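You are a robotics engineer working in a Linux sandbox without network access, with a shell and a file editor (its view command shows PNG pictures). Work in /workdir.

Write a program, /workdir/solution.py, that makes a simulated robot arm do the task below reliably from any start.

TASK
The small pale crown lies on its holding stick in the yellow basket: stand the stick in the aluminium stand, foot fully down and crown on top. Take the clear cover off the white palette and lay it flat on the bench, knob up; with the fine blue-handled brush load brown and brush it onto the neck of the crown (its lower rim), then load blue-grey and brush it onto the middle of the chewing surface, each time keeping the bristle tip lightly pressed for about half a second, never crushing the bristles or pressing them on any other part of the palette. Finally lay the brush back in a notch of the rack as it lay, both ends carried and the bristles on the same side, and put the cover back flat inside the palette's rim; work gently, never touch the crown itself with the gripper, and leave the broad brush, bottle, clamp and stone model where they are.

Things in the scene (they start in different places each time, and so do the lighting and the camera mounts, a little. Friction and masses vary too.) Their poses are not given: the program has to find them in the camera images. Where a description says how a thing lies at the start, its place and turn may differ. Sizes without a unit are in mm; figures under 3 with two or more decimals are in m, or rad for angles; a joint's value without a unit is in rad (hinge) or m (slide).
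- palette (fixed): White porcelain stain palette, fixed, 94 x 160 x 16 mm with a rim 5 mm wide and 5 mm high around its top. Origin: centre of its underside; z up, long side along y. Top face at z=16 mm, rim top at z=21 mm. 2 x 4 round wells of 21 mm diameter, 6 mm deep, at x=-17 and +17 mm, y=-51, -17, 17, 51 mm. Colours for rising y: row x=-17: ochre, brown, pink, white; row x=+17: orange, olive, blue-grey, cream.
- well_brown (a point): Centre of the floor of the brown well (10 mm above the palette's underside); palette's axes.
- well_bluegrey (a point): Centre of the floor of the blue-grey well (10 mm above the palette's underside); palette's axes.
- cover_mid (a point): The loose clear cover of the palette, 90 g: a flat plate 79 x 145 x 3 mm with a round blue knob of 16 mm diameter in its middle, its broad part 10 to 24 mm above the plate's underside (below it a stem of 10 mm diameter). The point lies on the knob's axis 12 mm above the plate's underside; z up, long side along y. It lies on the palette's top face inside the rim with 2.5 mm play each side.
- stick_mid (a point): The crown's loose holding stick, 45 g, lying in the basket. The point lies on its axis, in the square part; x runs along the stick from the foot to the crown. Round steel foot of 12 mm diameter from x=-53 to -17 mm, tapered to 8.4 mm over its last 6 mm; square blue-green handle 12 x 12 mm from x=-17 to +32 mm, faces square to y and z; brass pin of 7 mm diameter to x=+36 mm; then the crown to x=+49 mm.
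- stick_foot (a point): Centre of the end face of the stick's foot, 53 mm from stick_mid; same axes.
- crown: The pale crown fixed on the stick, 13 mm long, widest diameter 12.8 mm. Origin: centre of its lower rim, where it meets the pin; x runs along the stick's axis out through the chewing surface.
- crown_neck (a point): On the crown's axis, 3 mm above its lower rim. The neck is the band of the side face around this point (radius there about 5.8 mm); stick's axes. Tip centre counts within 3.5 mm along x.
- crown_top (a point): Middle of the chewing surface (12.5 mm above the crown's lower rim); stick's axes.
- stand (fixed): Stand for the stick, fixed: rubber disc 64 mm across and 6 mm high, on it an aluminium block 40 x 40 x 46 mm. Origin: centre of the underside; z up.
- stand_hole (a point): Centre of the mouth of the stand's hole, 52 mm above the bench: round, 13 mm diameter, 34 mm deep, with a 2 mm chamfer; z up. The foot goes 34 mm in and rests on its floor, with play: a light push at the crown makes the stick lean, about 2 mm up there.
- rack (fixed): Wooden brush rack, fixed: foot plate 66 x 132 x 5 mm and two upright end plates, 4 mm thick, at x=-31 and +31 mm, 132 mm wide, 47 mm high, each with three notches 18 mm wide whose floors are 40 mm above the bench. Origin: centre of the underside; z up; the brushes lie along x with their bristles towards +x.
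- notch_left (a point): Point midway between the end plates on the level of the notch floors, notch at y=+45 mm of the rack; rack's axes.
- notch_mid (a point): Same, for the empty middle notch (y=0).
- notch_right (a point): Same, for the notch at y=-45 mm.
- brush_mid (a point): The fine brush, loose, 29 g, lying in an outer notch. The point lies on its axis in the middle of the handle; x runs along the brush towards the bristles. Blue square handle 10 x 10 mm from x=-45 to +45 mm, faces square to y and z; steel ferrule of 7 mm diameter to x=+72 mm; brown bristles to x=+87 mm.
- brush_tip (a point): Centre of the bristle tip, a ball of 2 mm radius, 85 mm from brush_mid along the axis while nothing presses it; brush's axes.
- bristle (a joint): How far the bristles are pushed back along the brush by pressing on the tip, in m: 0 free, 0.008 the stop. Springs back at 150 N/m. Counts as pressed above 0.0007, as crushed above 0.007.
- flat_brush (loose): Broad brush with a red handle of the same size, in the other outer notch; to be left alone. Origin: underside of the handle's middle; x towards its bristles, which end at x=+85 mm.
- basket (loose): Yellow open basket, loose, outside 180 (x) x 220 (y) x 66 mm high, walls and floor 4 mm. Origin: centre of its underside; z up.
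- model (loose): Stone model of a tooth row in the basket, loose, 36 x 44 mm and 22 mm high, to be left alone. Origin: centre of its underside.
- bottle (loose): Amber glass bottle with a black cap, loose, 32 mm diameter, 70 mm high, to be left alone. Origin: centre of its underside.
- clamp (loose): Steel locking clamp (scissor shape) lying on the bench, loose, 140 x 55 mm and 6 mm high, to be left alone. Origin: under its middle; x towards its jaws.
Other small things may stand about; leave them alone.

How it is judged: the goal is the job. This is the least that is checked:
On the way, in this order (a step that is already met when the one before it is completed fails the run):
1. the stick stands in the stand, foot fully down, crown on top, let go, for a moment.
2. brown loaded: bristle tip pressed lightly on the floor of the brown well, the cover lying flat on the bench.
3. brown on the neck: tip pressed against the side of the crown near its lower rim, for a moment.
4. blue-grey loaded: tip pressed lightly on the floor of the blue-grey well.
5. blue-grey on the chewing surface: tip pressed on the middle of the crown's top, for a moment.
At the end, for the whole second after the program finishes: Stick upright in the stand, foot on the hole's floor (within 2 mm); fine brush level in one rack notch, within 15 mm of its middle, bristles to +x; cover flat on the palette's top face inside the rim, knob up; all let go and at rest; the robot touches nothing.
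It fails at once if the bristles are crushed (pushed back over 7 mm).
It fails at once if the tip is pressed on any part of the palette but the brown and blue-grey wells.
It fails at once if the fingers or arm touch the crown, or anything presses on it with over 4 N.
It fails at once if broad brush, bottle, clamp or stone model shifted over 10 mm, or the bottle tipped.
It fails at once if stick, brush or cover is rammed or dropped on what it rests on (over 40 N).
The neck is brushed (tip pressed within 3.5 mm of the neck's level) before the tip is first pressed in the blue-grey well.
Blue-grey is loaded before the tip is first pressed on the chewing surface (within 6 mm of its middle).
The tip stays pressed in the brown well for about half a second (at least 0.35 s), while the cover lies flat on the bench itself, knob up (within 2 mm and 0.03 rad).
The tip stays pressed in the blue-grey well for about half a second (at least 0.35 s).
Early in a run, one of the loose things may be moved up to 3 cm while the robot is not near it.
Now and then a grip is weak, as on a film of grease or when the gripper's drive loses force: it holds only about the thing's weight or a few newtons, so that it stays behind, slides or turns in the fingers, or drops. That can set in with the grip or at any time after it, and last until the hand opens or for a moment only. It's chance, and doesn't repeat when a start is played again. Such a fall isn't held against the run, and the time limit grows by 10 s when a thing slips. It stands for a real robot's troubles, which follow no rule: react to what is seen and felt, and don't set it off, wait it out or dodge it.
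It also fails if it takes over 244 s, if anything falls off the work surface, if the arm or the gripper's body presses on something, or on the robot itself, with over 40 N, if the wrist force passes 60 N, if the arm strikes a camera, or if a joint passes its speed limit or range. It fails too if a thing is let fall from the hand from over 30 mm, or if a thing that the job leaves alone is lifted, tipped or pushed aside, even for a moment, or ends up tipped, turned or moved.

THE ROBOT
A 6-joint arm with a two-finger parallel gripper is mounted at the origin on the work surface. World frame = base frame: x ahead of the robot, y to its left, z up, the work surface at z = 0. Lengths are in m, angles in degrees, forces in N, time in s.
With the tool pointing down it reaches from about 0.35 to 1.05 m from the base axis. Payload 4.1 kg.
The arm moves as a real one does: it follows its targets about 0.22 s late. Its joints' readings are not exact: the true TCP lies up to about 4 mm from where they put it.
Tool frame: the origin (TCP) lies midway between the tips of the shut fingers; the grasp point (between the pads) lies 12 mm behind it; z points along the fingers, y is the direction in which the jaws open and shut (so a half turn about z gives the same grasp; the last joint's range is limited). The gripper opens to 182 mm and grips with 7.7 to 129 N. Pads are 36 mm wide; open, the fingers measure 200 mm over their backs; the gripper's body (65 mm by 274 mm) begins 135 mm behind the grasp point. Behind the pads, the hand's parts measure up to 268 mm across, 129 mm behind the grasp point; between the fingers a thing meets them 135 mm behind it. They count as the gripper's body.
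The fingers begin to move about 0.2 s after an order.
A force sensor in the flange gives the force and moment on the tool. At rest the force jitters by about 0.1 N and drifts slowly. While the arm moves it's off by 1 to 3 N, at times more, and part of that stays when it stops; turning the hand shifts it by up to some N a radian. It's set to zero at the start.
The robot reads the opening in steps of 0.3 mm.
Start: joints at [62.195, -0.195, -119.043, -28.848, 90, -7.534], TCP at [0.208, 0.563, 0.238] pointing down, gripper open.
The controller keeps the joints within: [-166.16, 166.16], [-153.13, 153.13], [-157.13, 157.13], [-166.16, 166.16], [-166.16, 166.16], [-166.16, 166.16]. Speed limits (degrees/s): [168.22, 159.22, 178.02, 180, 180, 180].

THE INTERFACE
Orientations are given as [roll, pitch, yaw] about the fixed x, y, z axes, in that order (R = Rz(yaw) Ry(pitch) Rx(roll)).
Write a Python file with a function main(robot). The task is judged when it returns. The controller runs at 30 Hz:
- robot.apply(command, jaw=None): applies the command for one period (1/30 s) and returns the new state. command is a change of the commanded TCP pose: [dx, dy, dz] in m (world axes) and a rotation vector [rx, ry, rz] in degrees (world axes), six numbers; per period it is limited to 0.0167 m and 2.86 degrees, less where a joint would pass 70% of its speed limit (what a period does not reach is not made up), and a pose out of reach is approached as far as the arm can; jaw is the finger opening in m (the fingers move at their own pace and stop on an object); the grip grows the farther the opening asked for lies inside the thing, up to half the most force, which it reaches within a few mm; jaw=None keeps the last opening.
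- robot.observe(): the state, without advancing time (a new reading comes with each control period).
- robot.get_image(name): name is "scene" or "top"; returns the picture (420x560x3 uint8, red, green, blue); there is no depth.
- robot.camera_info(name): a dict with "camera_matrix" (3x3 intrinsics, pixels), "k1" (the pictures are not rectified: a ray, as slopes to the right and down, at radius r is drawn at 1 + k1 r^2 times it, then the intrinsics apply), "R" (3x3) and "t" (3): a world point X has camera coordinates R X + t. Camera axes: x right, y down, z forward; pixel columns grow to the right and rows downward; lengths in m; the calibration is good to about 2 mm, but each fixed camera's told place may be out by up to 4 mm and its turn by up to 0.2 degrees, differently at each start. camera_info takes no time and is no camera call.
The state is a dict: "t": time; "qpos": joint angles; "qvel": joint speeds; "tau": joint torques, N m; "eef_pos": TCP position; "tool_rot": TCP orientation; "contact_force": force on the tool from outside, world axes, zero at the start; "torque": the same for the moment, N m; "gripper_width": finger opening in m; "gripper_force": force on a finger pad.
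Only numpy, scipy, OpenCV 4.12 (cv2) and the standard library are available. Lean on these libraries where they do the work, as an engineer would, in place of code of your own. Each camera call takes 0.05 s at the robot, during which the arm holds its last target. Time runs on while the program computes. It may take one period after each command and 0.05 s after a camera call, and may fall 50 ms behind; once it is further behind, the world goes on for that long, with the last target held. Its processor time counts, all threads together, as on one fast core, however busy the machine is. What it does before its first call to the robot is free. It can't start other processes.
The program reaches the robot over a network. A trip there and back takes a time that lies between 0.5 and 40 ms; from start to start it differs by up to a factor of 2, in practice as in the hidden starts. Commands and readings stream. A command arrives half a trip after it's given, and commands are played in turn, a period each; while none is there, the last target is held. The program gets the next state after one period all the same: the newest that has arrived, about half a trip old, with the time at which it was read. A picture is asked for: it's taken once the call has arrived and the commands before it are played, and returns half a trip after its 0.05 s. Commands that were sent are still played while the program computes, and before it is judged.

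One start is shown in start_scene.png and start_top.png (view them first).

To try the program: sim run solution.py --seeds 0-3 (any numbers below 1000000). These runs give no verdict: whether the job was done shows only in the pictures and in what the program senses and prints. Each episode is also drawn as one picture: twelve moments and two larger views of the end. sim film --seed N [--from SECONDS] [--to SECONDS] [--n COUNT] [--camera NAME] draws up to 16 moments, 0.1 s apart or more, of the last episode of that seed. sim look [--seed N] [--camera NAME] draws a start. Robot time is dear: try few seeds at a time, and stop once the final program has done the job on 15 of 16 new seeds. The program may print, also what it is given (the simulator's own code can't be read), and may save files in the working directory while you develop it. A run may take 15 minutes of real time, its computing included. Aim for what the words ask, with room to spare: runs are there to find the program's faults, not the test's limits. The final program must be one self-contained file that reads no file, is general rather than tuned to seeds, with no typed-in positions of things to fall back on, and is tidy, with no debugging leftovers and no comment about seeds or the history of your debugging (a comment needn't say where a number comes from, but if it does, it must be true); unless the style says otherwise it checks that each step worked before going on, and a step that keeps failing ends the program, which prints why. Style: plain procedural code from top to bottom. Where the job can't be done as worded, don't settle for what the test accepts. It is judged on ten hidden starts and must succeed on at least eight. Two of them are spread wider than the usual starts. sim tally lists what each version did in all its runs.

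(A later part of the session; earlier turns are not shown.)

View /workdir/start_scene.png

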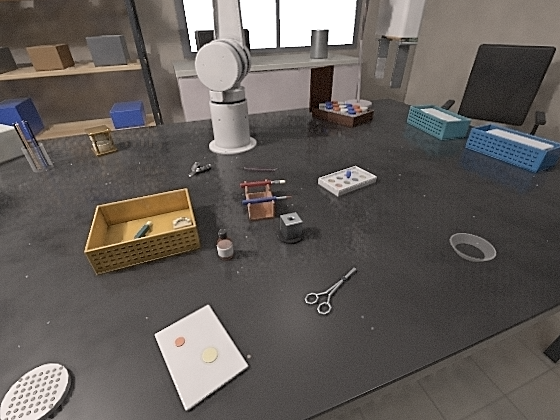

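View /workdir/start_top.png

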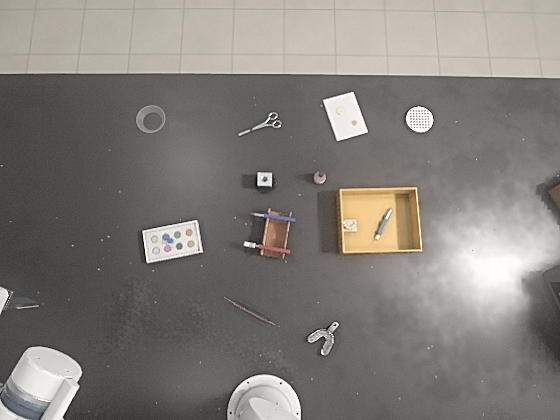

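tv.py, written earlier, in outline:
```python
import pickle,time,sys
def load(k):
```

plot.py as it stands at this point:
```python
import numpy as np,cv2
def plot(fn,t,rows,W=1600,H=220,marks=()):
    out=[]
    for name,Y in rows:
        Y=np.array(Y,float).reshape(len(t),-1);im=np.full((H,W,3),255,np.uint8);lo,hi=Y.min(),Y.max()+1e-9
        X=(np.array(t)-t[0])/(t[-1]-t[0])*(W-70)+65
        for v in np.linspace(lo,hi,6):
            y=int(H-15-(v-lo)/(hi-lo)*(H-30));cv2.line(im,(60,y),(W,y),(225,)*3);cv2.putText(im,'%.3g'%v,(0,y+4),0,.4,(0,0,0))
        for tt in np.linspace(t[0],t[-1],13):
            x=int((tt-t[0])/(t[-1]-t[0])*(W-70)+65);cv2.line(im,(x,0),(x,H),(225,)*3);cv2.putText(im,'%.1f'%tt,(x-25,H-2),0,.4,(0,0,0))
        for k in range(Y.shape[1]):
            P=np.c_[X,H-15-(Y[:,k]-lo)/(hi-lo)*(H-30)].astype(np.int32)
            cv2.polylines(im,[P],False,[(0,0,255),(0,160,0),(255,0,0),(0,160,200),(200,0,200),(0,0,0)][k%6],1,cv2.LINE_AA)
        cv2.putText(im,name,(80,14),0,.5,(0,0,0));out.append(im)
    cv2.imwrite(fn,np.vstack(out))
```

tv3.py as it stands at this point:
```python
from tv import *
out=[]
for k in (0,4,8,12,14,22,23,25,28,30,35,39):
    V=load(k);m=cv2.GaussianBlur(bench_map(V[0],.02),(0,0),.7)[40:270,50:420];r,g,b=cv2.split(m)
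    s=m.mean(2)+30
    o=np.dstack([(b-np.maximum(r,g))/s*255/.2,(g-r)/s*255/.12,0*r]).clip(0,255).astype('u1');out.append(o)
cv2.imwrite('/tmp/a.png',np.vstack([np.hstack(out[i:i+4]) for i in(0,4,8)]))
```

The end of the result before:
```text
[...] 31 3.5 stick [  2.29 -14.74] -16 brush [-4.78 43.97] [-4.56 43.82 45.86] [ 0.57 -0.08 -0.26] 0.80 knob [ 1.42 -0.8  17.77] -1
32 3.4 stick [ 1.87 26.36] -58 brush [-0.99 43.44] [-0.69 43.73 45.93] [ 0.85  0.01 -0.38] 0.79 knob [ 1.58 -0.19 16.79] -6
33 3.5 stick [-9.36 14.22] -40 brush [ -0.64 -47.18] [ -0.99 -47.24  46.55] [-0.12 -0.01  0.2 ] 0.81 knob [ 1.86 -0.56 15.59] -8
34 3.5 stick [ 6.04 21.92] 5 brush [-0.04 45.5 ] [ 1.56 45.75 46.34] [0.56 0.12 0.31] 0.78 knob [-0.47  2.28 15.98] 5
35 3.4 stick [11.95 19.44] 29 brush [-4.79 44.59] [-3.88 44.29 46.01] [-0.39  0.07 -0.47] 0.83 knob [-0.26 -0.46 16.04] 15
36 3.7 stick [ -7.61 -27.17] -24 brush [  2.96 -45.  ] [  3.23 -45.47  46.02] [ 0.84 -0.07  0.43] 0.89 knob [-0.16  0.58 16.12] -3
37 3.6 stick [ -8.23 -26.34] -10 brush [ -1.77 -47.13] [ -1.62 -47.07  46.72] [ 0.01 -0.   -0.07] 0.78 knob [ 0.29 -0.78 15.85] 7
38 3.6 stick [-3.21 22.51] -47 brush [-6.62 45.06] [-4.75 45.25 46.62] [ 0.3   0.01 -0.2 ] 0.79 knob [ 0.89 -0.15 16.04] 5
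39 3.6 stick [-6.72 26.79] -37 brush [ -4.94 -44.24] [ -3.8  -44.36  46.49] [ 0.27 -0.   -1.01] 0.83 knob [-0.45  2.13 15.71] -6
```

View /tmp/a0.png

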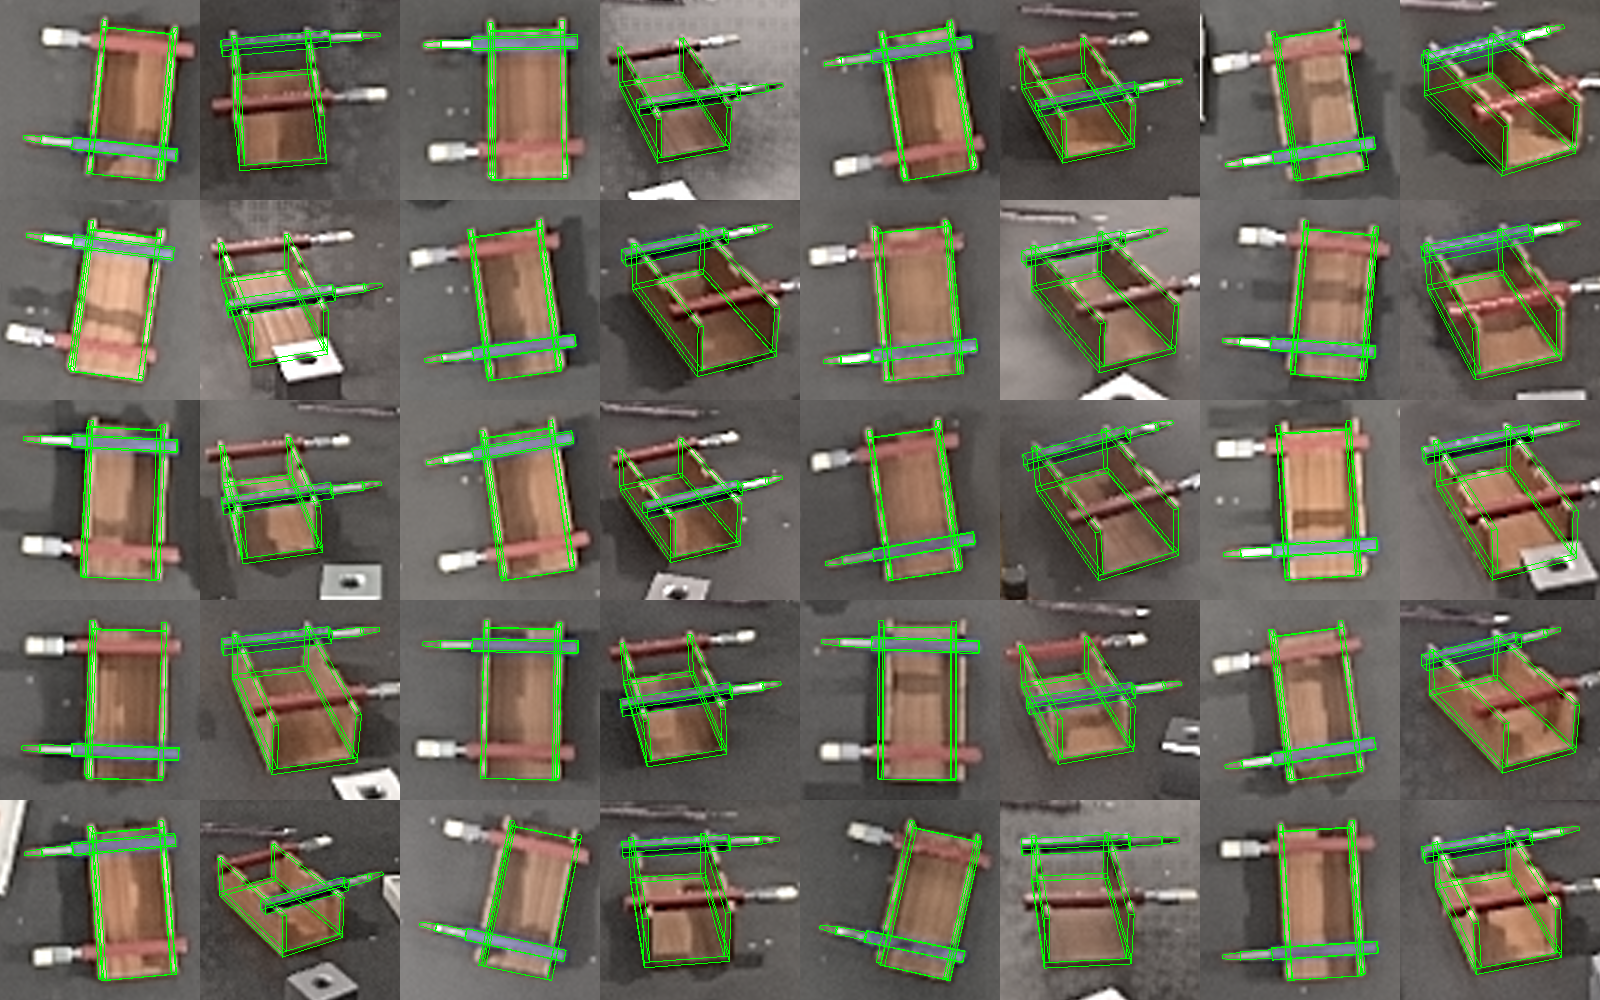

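```bash
cd /workdir; cat > src/c_arm.py <<'E'
# ---------------------------------------------------------------- the arm

SHOULDER_HEIGHT, UPPER_ARM, FOREARM, WRIST_LINK, WRIST_ASIDE, HAND = 0.3116, 0.4482, 0.4265, 0.2228, 0.0787, 0.3155
JOINT_LIMITS = np.radians([166.16, 153.13, 157.13, 166.16, 166.16, 166.16])
SENSOR = np.array([0.0, 0.0, -0.27])    # the force sensor, in the tool frame
DOWN = turn(x=np.pi)


def tool_pose(position, yaw, tilt=0.0):
    """Tool pointing down with level jaws; a positive tilt leans the hand's body towards the yaw."""
    return shift(*position) @ turn(z=yaw) @ turn(y=tilt) @ DOWN


PARK = tool_pose((0.33, 0.43, 0.22), 90 * DEG)


def arm_layout(tool):
    """Joint angles for a tool pose, and the places of the elbow, fourth joint and wrist; None if out of reach."""
    wrist = place(tool, (0, 0, -HAND))
    radius = np.sqrt(max(wrist[0] ** 2 + wrist[1] ** 2 - WRIST_ASIDE ** 2, 0))
    q1 = heading(wrist) - np.arctan2(WRIST_ASIDE, radius)
    pitch, roll, spin = Rotation.from_matrix((turn(z=-q1) @ tool @ DOWN)[:3, :3]).as_euler("YXZ")
    out, up = radius - WRIST_LINK * np.cos(pitch), wrist[2] + WRIST_LINK * np.sin(pitch) - SHOULDER_HEIGHT
    fold = (out ** 2 + up ** 2 - UPPER_ARM ** 2 - FOREARM ** 2) / (2 * UPPER_ARM * FOREARM)
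    if abs(fold) > 0.98:
        return None
    q3 = -np.arccos(fold)
    q2 = np.arctan2(out, up) + np.arctan2(FOREARM * np.sin(q3), UPPER_ARM + FOREARM * fold)
    joints = np.array([q1, q2, q3, pitch - q2 + q3 + np.pi / 2, roll + np.pi / 2, -spin])
    plane = turn(z=q1) @ shift(z=SHOULDER_HEIGHT)
    elbow, fourth = place(plane, [(UPPER_ARM * np.sin(q2), 0, UPPER_ARM * np.cos(q2)), (out, 0, up)])
    return joints, elbow, fourth, wrist


def reachable(tool):
    """Whether the arm can take this pose well clear of its limits, its own base, the bench and the cameras."""
    layout = arm_layout(tool)
    if layout is None:
        return False
    joints, _, fourth, wrist = layout
    return bool(np.all(abs(joints) < JOINT_LIMITS - 5 * DEG) and joints[4] > 14 * DEG
                and norm(fourth[:2]) > 0.16 and fourth[2] > 0.12
                and all(norm(wrist - eye(camera)) > 0.2 for camera in world.cameras))


def arm_parts(tool):
    """Generous shapes around the arm and the hand's body, for telling what they hide."""
    joints, elbow, fourth, wrist = arm_layout(tool)
    left = np.array([-np.sin(joints[0]), np.cos(joints[0]), 0])
    ball = np.array([point for point in np.indices((3, 3, 3)).reshape(3, -1).T - 1 if point.any()], float)
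    ball /= norm(ball, axis=1, keepdims=True)
    links = [(elbow, fourth, 0.04), (elbow, elbow + 0.13 * left, 0.1),
             (fourth - 0.03 * left, fourth + 0.06 * left, 0.08), (fourth + WRIST_ASIDE * left, wrist, 0.05),
             (wrist - 0.06 * tool[:3, 2], wrist + 0.06 * tool[:3, 2], 0.05)]
    return ([("round", np.vstack([a + radius * ball, b + radius * ball]), WHITE) for a, b, radius in links]
            + posed([box((-38, 38), (-142, 142), (-270, -135), WHITE)], tool))


def sensed_pose(state):
    pose = shift(*state["eef_pos"])
    pose[:3, :3] = Rotation.from_euler("xyz", state["tool_rot"], degrees=True).as_matrix()
    return pose


def tool_now():
    """The tool's pose as the cameras would put it."""
    return shift(*arm.error) @ sensed_pose(arm.states[-1])


def target():
    return shift(*arm.error) @ arm.command


def reading(key, count=1):
    return np.mean([state[key] for state in arm.states[-count:]], axis=0)


def step(pose=None, jaw=None):
    """One control period towards this tool pose, watching the grip."""
    command = arm.command if pose is None else shift(*-arm.error) @ pose
    change = np.r_[command[:3, 3] - arm.command[:3, 3], rotation_between(arm.command, command) / DEG]
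    arm.states.append(arm.robot.apply(change, jaw))
    arm.command = command
    if arm.held and arm.watching and reading("gripper_width") < arm.held.width - 3 * MM:
        arm.held = None
        raise Slipped("the hand is empty")


def wait(seconds):
    for _ in range(round(seconds / DT)):
        step()


def move(goal, speed=0.3, about=(0, 0, 0), settle=0.0, stop_force=None):
    """Carry the tool point `about` along a straight line while the hand turns smoothly."""
    ends = [target(), goal]
    points = [place(pose, about) for pose in ends]
    angles = [Rotation.from_matrix((pose @ DOWN)[:3, :3]).as_euler("ZYX") for pose in ends]
    for pose, angle in zip(ends, angles):    # keep to the last joint's range
        bearing = heading(place(pose, (0, 0, -HAND))) - 8 * DEG
        angle[0] = bearing + (angle[0] - bearing + np.pi) % (2 * np.pi) - np.pi
    distance, swing = norm(points[1] - points[0]), norm(angles[1] - angles[0])
    seconds = max(1.57 * distance / speed, 1.57 * swing / (70 * DEG), np.sqrt(5 * distance / 0.6), 0.2)
    count = int(seconds / DT) + 1
    rest = reading("contact_force", 6)
    for share in 0.5 - 0.5 * np.cos(np.pi * np.arange(1, count + 1) / count):
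        pose = np.eye(4)
        pose[:3, :3] = Rotation.from_euler("ZYX", angles[0] + share * (angles[1] - angles[0])).as_matrix()
        step(shift(*(points[0] + share * (points[1] - points[0]))) @ pose @ DOWN @ shift(*-np.array(about)))
        if stop_force and norm(reading("contact_force", 2) - rest) > stop_force:
            step(tool_now())
            raise Failed("met something unexpected")
    wait(settle)


def move_by(offset, **options):
    move(shift(*offset) @ target(), **options)


def rise_to(height, speed=0.2):
    if target()[2, 3] < height:
        move_by((height - target()[2, 3]) * UP, speed=speed)


def park():
    """Take the hand out of the cameras' way."""
    rise_to(0.17)
    move(PARK, speed=0.45, settle=0.3)


def touch_down(distance, force=1.5, speed=4 * MM):
    """Creep down at most this far; on contact, stay where it was felt and return True."""
    rest = reading("contact_force", 6)
    for _ in range(int(distance / speed / DT)):
        step(shift(z=-speed * DT) @ target())
        if (reading("contact_force", 2) - rest)[2] > force:
            step(shift(z=tool_now()[2, 3] - target()[2, 3] + 0.2 * MM) @ target())
            return True
    return False


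def grasp(model, pose, width, opening):
    """Shut the jaws slowly on a thing, giving way to it sideways, then squeeze and check the hold."""
    rest, jaw, jaw_axis = reading("contact_force", 6), opening, target()[:3, 1]
    for _ in range(round(6 / DT)):
        push = (reading("contact_force", 2) - rest) @ jaw_axis
        if abs(push) > 2.0:
            jaw = max(jaw, reading("gripper_width"))
            step(shift(*(np.sign(push) * 3 * MM * DT * jaw_axis)) @ target(), jaw)
        else:
            jaw -= (25 if jaw > width + 10 * MM else 10) * MM * DT
            step(jaw=jaw)
        if jaw < width - SQUEEZE:
            break
    wait(0.5)
    if abs(reading("gripper_width") - width) > 2.5 * MM or reading("gripper_force", 3) < 3:
        raise Failed(f"the jaws stopped at {reading('gripper_width') / MM:.1f} mm")
    in_hand = inv(tool_now()) @ pose
    arm.error = arm.error + in_hand[1, 3] * jaw_axis * 0
    in_hand[1, 3] = 0
    arm.held = SimpleNamespace(model=model, pose=in_hand, width=reading("gripper_width"),
                               force=reading("gripper_force", 3))


SQUEEZE = 2.5 * MM


def release(opening):
    arm.held = None
    for jaw in np.linspace(reading("gripper_width") - SQUEEZE, opening, 18):
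        step(jaw=jaw)
    wait(0.35)


def look(frames=2):
    """Views from both cameras, each with what the arm hides and the background as last seen."""
    tool, views = tool_now(), []
    for i, (name, camera) in enumerate(zip(("top", "scene"), world.cameras)):
        image = np.mean([arm.robot.get_image(name) for _ in range(frames)], axis=0, dtype=np.float32)
        hidden = outline_mask(camera, arm_parts(tool), image.shape, 1)
        hand = posed(fingers(reading("gripper_width")), tool)
        if arm.held:
            hand += posed(arm.held.model, tool @ arm.held.pose)
        stale = hidden | outline_mask(camera, hand, image.shape, 14)
        before = world.backgrounds.get(i, image)
        world.backgrounds[i] = np.where(stale[..., None], before, image)
        views.append({"camera": camera, "image": image, "hidden": hidden, "before": before})
    return views


def check_held(error_spread):
    """Look at the stick or brush in the hand; correct its pose there and the arm's error (spread in mm)."""
    views = [dict(view, behind=view["before"]) for view in look()]
    tool, held = tool_now(), arm.held
    pivot = shift(*held.pose[:3, 3]) @ shift(*(held.pose[:3, 0] * (-held.pose[:3, 3] @ held.pose[:3, 0])))

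    def in_hand(values):
        return pivot @ turn(y=values[5]) @ inv(pivot) @ held.pose @ shift(values[3], 0, values[4])

    def draw(values, camera):
        hand = shift(*values[:3]) @ tool
        parts = posed(held.model, hand @ in_hand(values))
        far, near = far_to_near(camera, posed(fingers(held.width), hand))
        return parts, [far] + far_to_near(camera, parts) + [near]

    spread = np.r_[np.array(error_spread) * MM, 4 * MM, 1.5 * MM, 3 * DEG]
    values, explained = fit(views, draw, spread, blurs=(2.5, 1.4, 0.9))
    if explained < 0.3:
        raise Slipped("it is not where the hand should hold it")
    arm.error = arm.error + values[:3]
    held.pose = in_hand(values)


E
cat > src/d_task.py <<'E'
# ---------------------------------------------------------------- picking things up

PAD = np.array([(-18, 0, 0), (18, 0, 0), (-18, 0, -130), (18, 0, -130)]) * MM    # outline of a finger
TIP = np.array([85 * MM, 0, 0])
FOOT = np.array([-53 * MM, 0, 0])
CROWN_TOP = np.array([48.5 * MM, 0, 0])


def rod_grasp(rod, tilt, corner):
    """Tool pose across a rod, leaning towards its +x by tilt, with the pads' lowest corner at this rod point."""
    tool = rod @ shift(*corner) @ turn(y=tilt) @ DOWN @ shift(-np.sign(tilt) * 18 * MM)
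    return min((tool, tool @ turn(z=np.pi)), key=lambda pose: -(pose[0, 0] + 0.3 * pose[1, 0]))


def clear_of_basket(tool, opening):
    """Whether the open fingers keep away from the basket's walls."""
    edges = [(x, y, z) for x in (-18 * MM, 18 * MM) for y in (-opening / 2 - 7 * MM, opening / 2 + 7 * MM)
             for z in np.linspace(-0.13, 0, 27)]
    points = place(inv(world.basket) @ tool, edges)
    outside = (abs(points[:, :2]) - (88 * MM, 108 * MM)).max(1)
    return not np.any((abs(outside) < 8 * MM) & (points[:, 2] < 70 * MM))


def with_clear_view(tool, parts):
    """The nearest pose to one side of this one from which the arm hides none of the parts from above."""
    camera, shape = world.cameras[0], world.backgrounds[0].shape
    wanted = outline_mask(camera, parts, shape, 5)
    for side in np.outer(np.arange(0, 0.4, 0.04), (1, -1)).ravel():
        pose = turn(z=side / norm(tool[:2, 3])) @ tool
        if reachable(pose):
            hiding = arm_parts(pose) + posed(fingers(OPENING), pose)
            if not np.any(wanted & outline_mask(camera, hiding, shape, 0)):
                return pose
    return PARK


OPENING = 34 * MM


def reach_down(tool, feel_for=None):
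    """Lower the open fingers to this pose; feel_for is the height of a floor just under it, to be touched."""
    move(shift(z=0.075) @ tool, settle=0.2)
    move(shift(z=7 * MM if feel_for is not None else 0) @ tool, speed=0.05, settle=0.4, stop_force=6)
    if feel_for is not None:
        if not touch_down(16 * MM):
            raise Failed("found no floor under the fingers")
        arm.error = arm.error + UP * (feel_for - place(tool_now(), PAD)[:, 2].min())
        move_by(1.2 * MM * UP, settle=0.7)


def holding(pose):
    """Tool pose that puts the held thing at this pose."""
    return pose @ inv(arm.held.pose)


def rod_pointing(point, position, yaw, pitch):
    """Tool pose, with its x towards yaw, in which the held rod has this point at position and this pitch (down +)."""
    flipped = arm.held.pose[0, 0] < 0
    rod = turn(z=yaw + np.pi * flipped) @ turn(y=pitch)
    return holding(shift(*position) @ rod @ shift(*-point))


# ---------------------------------------------------------------- the stick

def pick_stick(views):
    world.basket = find_basket(views[0])
    stick = find_rod(views[0], STICK, greenness, 10 * MM, near=world.basket[:3, 3], reach=0.1)
    for tilt in np.radians([36, 32, 28, 24, 20]):
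        tool = rod_grasp(stick, tilt, (STICK_CORNER, 0, -4.8 * MM))
        if reachable(tool) and clear_of_basket(tool, OPENING):
            break
    else:
        raise Failed("there is no room to grasp the stick")
    step(jaw=OPENING)
    move(with_clear_view(shift(z=0.12) @ tool, posed(STICK, stick)), speed=0.45, settle=0.4)
    again, explained = fit_pose([without_thin_things(look()[0])], STICK, stick, (4, 4, 0, 0, 0, 4))
    if explained < 0.5 or norm((again - stick)[:3, 3]) > 3 * MM:
        raise Failed("the stick has been moved")
    reach_down(tool, feel_for=4 * MM)
    grasp(STICK, stick, 12 * MM, OPENING)
    move_by(0.12 * UP, speed=0.12)


STICK_CORNER = 20 * MM


def insert_stick():
    mouth = place(world.stand, HOLE_MOUTH * UP)

    def above(height):
        options = [rod_pointing(FOOT, mouth + height * UP, yaw, -np.pi / 2) for yaw in np.radians([105, -75])]
        return min(options, key=lambda tool: tool[1, 2])

    foot = place(arm.held.pose, FOOT)
    move(above(0.07), about=foot)
    move(above(18 * MM), speed=0.1, settle=0.5, stop_force=6)
    check_held((4, 4, 1.5))
    move(above(4 * MM), speed=0.03, settle=0.6, stop_force=5)
    rest = reading("contact_force", 8)
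    for _ in range(round(14 / DT)):
        force = reading("contact_force", 2) - rest
        to_go = place(tool_now() @ arm.held.pose, FOOT)[2] - HOLE_FLOOR
        if force[2] > 2.5 and to_go < 4 * MM:
            step(shift(z=tool_now()[2, 3] - target()[2, 3] + 0.1 * MM) @ target())
            break
        if to_go < -5 * MM or norm(force) > 20:
            raise Failed("the stick does not go into the hole")
        sideways = force * (1, 1, 0)
        give = sideways * max(1 - 0.7 / (norm(sideways) + 1e-9), 0) * 0.6 * MM
        speed = (9 if 6 * MM < to_go < 26 * MM else 4) * MM * np.clip(1 - (force[2] - 0.8) / 3, -0.5, 1)
        step(shift(*(DT * (give - speed * UP))) @ target())
    else:
        raise Failed("the stick does not go into the hole")
    wait(0.3)
    release(OPENING)
    move_by(-0.06 * target()[:3, 2], speed=0.1)


def find_standing_stick(views):
    """Fit the stick in the stand; world.stick is its pose, with the lean that its play allows."""
    upright = shift(*place(world.stand, HOLE_FLOOR * UP)) @ turn(z=105 * DEG) @ turn(y=-np.pi / 2)
    visible = posed([lathe("x", [(-19, 6), (-17, 6)], STEEL)] + STICK[1:], shift(*-FOOT))
    views = [dict(view, behind=empty) for view, empty in zip(views, world.empty_stand)]
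    foot, explained = fit_pose(views, visible, upright, (3, 0, 0, 0, 1.5, 1.5))
    if explained < 0.4 or abs(foot[2, 3] - HOLE_FLOOR) > 2.5 * MM:
        raise Failed("the stick does not stand in the stand")
    world.stick = foot @ shift(*-FOOT)


# ---------------------------------------------------------------- the cover

def free_spot(view):
    """Pose on the bench, near the palette and turned like it, with nothing under or around the cover."""
    picture = cv2.medianBlur(bench_map(view, 0.0), 5)
    slopes = np.dstack([cv2.Sobel(picture, cv2.CV_32F, *order) for order in ((1, 0), (0, 1))])
    clutter = norm(slopes, axis=2) / (cv2.blur(picture.mean(2), (15, 15)) + 40)
    yaw = heading(world.palette[:, 0])
    window = footprint(posed([box((-62, 62), (-95, 95), (0, 1), WHITE)], turn(z=yaw)), 48)[..., 0] > 150
    clutter = cv2.dilate(clutter, window.astype(np.uint8))
    cost = (np.maximum(clutter - 0.3, 0) + norm(MAP_POINTS - world.palette[:2, 3], axis=2)
            + cv2.blur(picture.mean(2), (41, 41)) / 1000)
    radius = norm(MAP_POINTS, axis=2)
    cost[(radius < 0.46) | (radius > 0.8) | (MAP_POINTS[..., 0] < 0.36) | (abs(MAP_POINTS[..., 1]) > 0.5)] = np.inf
    for fixed in (world.stand, world.rack):
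        cost[norm(MAP_POINTS - fixed[:2, 3], axis=2) < 0.17] = np.inf
    if clutter.flat[cost.argmin()] > 0.7:
        raise Failed("there is no free place for the cover")
    return shift(*MAP_POINTS.reshape(-1, 2)[cost.argmin()]) @ turn(z=yaw)


def pick_cover(cover):
    yaw = heading(cover[:, 0]) + np.pi / 2
    tool = tool_pose(place(cover, 8.5 * MM * UP), yaw if np.sin(yaw) > 0 else yaw - np.pi)
    step(jaw=OPENING)
    reach_down(tool)
    grasp(KNOB, cover, 16 * MM, OPENING)
    move_by(0.05 * UP, speed=0.06)


def lay_cover(cover, margin):
    """Set the held cover down at this pose; returns the tool's pose at the contact."""
    move(shift(z=0.05) @ holding(cover), speed=0.25, settle=0.1)
    move(shift(z=margin) @ holding(cover), speed=0.05, settle=0.5, stop_force=6)
    if not touch_down(margin + 6 * MM):
        raise Failed("the cover found no support")
    wait(0.3)
    return tool_now()


def uncover(views):
    cover, _ = fit_pose(views, KNOB, world.palette @ shift(z=PALETTE_TOP), (2, 2, 0, 0, 0, 0),
                        under=posed(PALETTE, world.palette))
    spot = free_spot(views[0])
    pick_cover(cover)
    in_hand = arm.held.pose
    tool = lay_cover(spot, 6 * MM)
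    release(OPENING)
    park()
    cover, explained = fit_pose([without_thin_things(view) for view in look()], KNOB, spot, (4, 4, 0, 0, 0, 0))
    world.cover = cover
    world.cover_error = arm.error + (cover - tool @ in_hand)[:3, 3]
    arm.error = world.cover_error


def cover_palette():
    arm.error = world.cover_error
    pick_cover(world.cover)
    seat = world.palette @ shift(z=PALETTE_TOP)
    tool = lay_cover(seat, 9 * MM)
    if (tool @ arm.held.pose)[2, 3] > PALETTE_TOP + 2 * MM:
        raise Failed("the cover rests on the rim")
    release(OPENING)
    park()
    cover, explained = fit_pose(look(), KNOB, seat, (3, 3, 3, 0, 0, 0), under=posed(PALETTE, world.palette))


# ---------------------------------------------------------------- the brush

BRUSH_TILT = -32 * DEG
BRUSH_YAW = 90 * DEG


def pick_brush(views):
    brush = find_rod(views[0], BRUSH, blueness, 45 * MM)
    in_rack = inv(world.rack) @ brush
    world.notch = world.rack @ shift(0, 45 * MM * np.round(in_rack[1, 3] / (45 * MM)), 45 * MM)
    tool = rod_grasp(brush, BRUSH_TILT, (-9 * MM - in_rack[0, 3], 0, -12 * MM))
    step(jaw=OPENING)
    move(shift(z=0.12) @ tool, speed=0.45)
    reach_down(tool)
    grasp(BRUSH, brush, 10 * MM, OPENING)
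    move_by(0.09 * UP, speed=0.1, settle=0.4)
    check_held((2, 2, 1.5))


def press(gap):
    """Advance the brush along its axis until the bristles are felt, hold them lightly bent, and draw back.

    The bristles' force is too small for the force reading, but shows clearly in the moment.
    """
    tool = tool_now()
    axis = (tool @ arm.held.pose)[:3, 0]
    lever = np.cross(place(tool @ arm.held.pose, TIP) - place(tool, SENSOR), -axis)
    start = tool[:3, 3]
    rest = reading("torque", 12)

    def depth():
        return (tool_now()[:3, 3] - start) @ axis - gap

    def force(count):
        return (reading("torque", count) - rest) @ lever / (lever @ lever)

    while depth() < 4.5 * MM:
        step(shift(*(4 * MM * DT * axis)) @ target())
        if depth() < -4 * MM:
            rest = reading("torque", 20)
        elif min(force(1), force(3), 3 * force(3) - 2 * force(2)) > 0.22:
            break
    wait(0.5)
    felt = force(8)
    move_by(-0.015 * axis, speed=0.06)
    if felt < 0.2:
        raise Failed("the bristles met nothing")


def dab(spot, pitch, yaw=BRUSH_YAW):
    """Press the bristle tip on a spot (where its centre is as it touches), the brush pitched down this much."""
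    def back(distance):
        tool = rod_pointing(TIP, spot, yaw, pitch)
        return shift(*(-distance * (tool @ arm.held.pose)[:3, 0])) @ tool

    tip = place(arm.held.pose, TIP)
    clearance = max(0.15, spot[2] + 0.035)
    move_by(max(clearance - place(target(), tip)[2], 0) * UP, speed=0.2)
    ready = back(25 * MM)
    move(shift(z=clearance - place(ready, tip)[2]) @ ready, about=tip)
    move(ready, speed=0.15, settle=0.4)
    check_held((1.5, 1.5, 1.5))
    move(back(9 * MM), speed=0.04, settle=0.7)
    press((spot - place(tool_now() @ arm.held.pose, TIP)) @ (tool_now() @ arm.held.pose)[:3, 0])


def load(x, y):
    dab(place(world.palette, (x, y, WELL_FLOOR + 2 * MM)), 85 * DEG)


def paint_neck():
    towards = turn(z=BRUSH_YAW)[:3, 0]
    neck = place(world.stand, (HOLE_FLOOR + 92.3 * MM) * UP)
    lean = place(world.stick, (39 * MM, 0, 0)) - neck
    across = np.cross(UP, towards)
    dab(neck + 0.5 * (lean @ across) * across + (2 - 5.8 - 2) * MM * towards, 6 * DEG)
    move_by(-0.03 * towards, speed=0.1, settle=0.3)
    find_standing_stick(look())


def paint_top():
    dab(np.r_[place(world.stick, CROWN_TOP)[:2], HOLE_FLOOR + (101.5 + 2) * MM], 85 * DEG)


def rack_brush():
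    def over(height):
        return shift(z=height) @ holding(world.notch)

    move_by(0.02 * UP, speed=0.1)
    move(over(0.115), about=place(arm.held.pose, TIP))
    move(over(0.03), speed=0.15, settle=0.4)
    check_held((2, 2, 1.5))
    move(over(10 * MM), speed=0.05, settle=0.5, stop_force=5)
    if not touch_down(16 * MM, force=1.2) or (tool_now() @ arm.held.pose)[2, 3] > 48.5 * MM:
        raise Failed("the brush missed the notch")
    wait(0.2)
    release(OPENING)
    park()


def main(robot):
    arm.robot, arm.states, arm.error, arm.held, arm.watching = robot, [robot.observe()], np.zeros(3), None, True
    arm.command = sensed_pose(arm.states[0])
    world.cameras, world.backgrounds = [robot.camera_info(name) for name in ("top", "scene")], {}
    try:
        views = look(3)
        survey(views)
        world.empty_stand = [view["image"] for view in views]
        step(jaw=OPENING)
        park()
        wait(0.5)
        arm.command = sensed_pose(arm.states[-1])
        pick_stick(look())
        insert_stick()
        park()
        views = look()
        find_standing_stick(views)
        error = arm.error
        uncover(views)
        pick_brush(look())
        load(-17 * MM, -17 * MM)
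        paint_neck()
        load(17 * MM, 17 * MM)
        paint_top()
        rack_brush()
        cover_palette()
    except Failed as reason:
        print("Stopped:", reason)
E
cat > src/z_dev.py <<'E'


# ---- development wrapper
import pickle as _pk, os as _os, traceback as _tb
np.set_printoptions(precision=1,suppress=True,linewidth=200)
_LOG=dict(steps=[],fits=[],marks=[],looks=[])
def _t(): return arm.states[-1]['t']
def _wrap(name,after=None):
    f=globals()[name]
    def g(*a,**k):
        _LOG['marks'].append((_t(),name))
        if after is None: print('%.1f'%_t(),name)
        try: r=f(*a,**k)
        except Failed as e:
            print('%.1f'%_t(),'  !!',name,e);raise
        if after: after(r,*a,**k)
        return r
    globals()[name]=g
_step=step
def step(pose=None,jaw=None):
    try:_step(pose,jaw)
    finally:_LOG['steps'].append(dict(arm.states[-1],cp=arm.command[:3,3].copy()))
_fit=fit
def fit(views,draw,spread,*a,**k):
    r=_fit(views,draw,spread,*a,**k)
    if _t()>1:
        _LOG['fits'].append((_t(),_LOG['marks'][-1][1],r,[(v['camera'],id(v['image']),draw(r[0],v['camera'])) for v in views]))
    return r
_look=look
def look(*a,**k):
    r=_look(*a,**k);_LOG['looks'].append((_t(),r));return r
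def _last():
    v,e=_LOG['fits'][-1][2];return v*1e3,'expl %.2f'%e
for _n in 'pick_stick insert_stick uncover pick_brush load paint_neck paint_top rack_brush cover_palette'.split():_wrap(_n)
_wrap('check_held',lambda r,*a,**k:print('   %.1f held'%_t(),*_last(),'err',arm.error*1e3))
_wrap('find_standing_stick',lambda r,*a,**k:print('   standing',*_last()))
_wrap('grasp',lambda r,*a,**k:print('   %.1f grasp w %.1f F %.1f'%(_t(),arm.held.width*1e3,arm.held.force),'err',arm.error*1e3))
_wrap('touch_down',lambda r,*a,**k:print('   %.1f touch'%_t(),r,(tool_now()@arm.held.pose)[:3,3]*1e3 if arm.held else place(tool_now(),PAD)[:,2].min()*1e3))
_wrap('press',lambda r,*a,**k:None)
_wrap('release',lambda r,*a,**k:None)
_main=main
def main(robot):
    try:_main(robot)
    except Exception:print(_tb.format_exc())
    print('end %.1f'%_t())
    _os.makedirs('logs',exist_ok=True)
    _LOG['looks']=[(t,[dict(id=id(v['image']),image=v['image'].astype('u1'),hidden=v['hidden'],before=v['before'].astype('u1'),camera=v['camera']) for v in r]) for t,r in _LOG['looks']]
    _LOG['world']={k:v for k,v in vars(world).items() if k not in('backgrounds',)}
    fn='logs/%03d_%d.pkl'%(len(_os.listdir('logs')),int(world.stand[0,3]*1e4));_pk.dump(_LOG,open(fn,'wb'));print(fn)
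E
cat > build.sh <<'E'
cat src/a_base.py src/b_vision.py src/c_arm.py src/d_task.py > solution.py; cat solution.py src/z_dev.py > dev.py
E
cat > show.py <<'E'
import sys,glob
from tv import *
from plot import plot
fn=sorted(glob.glob('logs/%s*'%(sys.argv[2] if sys.argv[2]!='l' else '')))[-1];G=pickle.load(open(fn,'rb'))
if sys.argv[1]=='fits':
    im={v['id']:v for t,r in G['looks'] for v in r};T=[]
    for t,n,r,vs in G['fits']:
        if len(sys.argv)>3 and not float(sys.argv[3])<t<float(sys.argv[4]):continue
        for c,i,(m,al) in vs:
            if i not in im:continue
            v=im[i];a=v['image'].astype('f4');a[v['hidden']]*=(1,.6,.6)
            o=over(dict(camera=c,image=a),m,size=260);cv2.putText(o,'%.0f %s %.2f'%(t,n[:12],r[1]),(2,12),0,.45,(0,255,255));T.append(o)
    T+=[T[0]*0]*(-len(T)%7);cv2.imwrite('/tmp/a.png',np.vstack([np.hstack(T[i:i+7]) for i in range(0,len(T),7)]))
else:
    S=G['steps'];out=[]
    if sys.argv[1]=='press':W=[(t-.5,t+5.5) for t,n in G['marks'] if n=='press']
    else:W=[(float(a),float(b)) for a,b in zip(sys.argv[3::2],sys.argv[4::2])]
    for a,b in W:
        M=[s for s in S if a<s['t']<b];g=lambda k:np.array([s[k] for s in M]);d=lambda k:g(k)-g(k)[:10].mean(0)
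        plot('/tmp/b.png',g('t'),[('F',d('contact_force')),('T',d('torque')),('p',1e3*d('eef_pos')),('p-c',1e3*(g('eef_pos')-g('cp')).clip(-.004,.004)),('grip',np.c_[g('gripper_width')*1e3,g('gripper_force')])],W=1800//len(W));out.append(cv2.imread('/tmp/b.png'))
    cv2.imwrite('/tmp/b.png',np.hstack(out))
E
sh build.sh; python3 - <<'E'
import pickle,numpy as np,cv2,solution as S
L,I,C=pickle.load(open('e1.pkl','rb'));out=[]
for s,im in I[1:7]:
    T=S.sensed_pose(s);print(np.degrees(S.arm_layout(T)[0]).round(1),s['qpos'].round(1));r=[]
    for n in('top','scene'):
        a=im[n].astype('f4');a[S.outline_mask(C[n],S.arm_parts(T),a.shape,1)]*=(1,.6,.6);r.append(a[:,:,::-1])
    out.append(np.vstack(r))
cv2.imwrite('/tmp/a.png',np.vstack([np.hstack(out[:3]),np.hstack(out[3:])]).astype('u1'))
print(np.degrees(S.arm_layout(S.PARK)[0]))
E
```

View /tmp/a.png

```text
[-11.9  29.2 -76.6 -16.   90.  -12. ] [-11.9  29.2 -76.6 -16.   90.  -12. ]
[-12.   29.3 -76.6 -15.8  90.1 -92. ] [-12.   29.3 -76.6 -15.8  90.1 -92. ]
[   8.2   25.5 -105.   -33.7   50.6  -79.4] [   8.2   25.5 -105.   -33.7   50.6  -79.4]
[ -23.2   24.3  -99.6  -15.6  126.3 -119.2] [ -23.2   24.3  -99.6  -15.6  126.3 -119.2]
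[ -13.8   45.4 -143.2 -147.8  100.6   -9. ] [ -13.8   45.4 -143.2 -147.8  100.6   -9. ]
[  28.    15.4 -113.1  -20.3   59.6  -57.1] [  28.    15.4 -113.1  -20.3   59.6  -57.1]
[  44.14734095   -6.5407084  -127.81050202  -31.26979362   90.
  -45.85265905]
```

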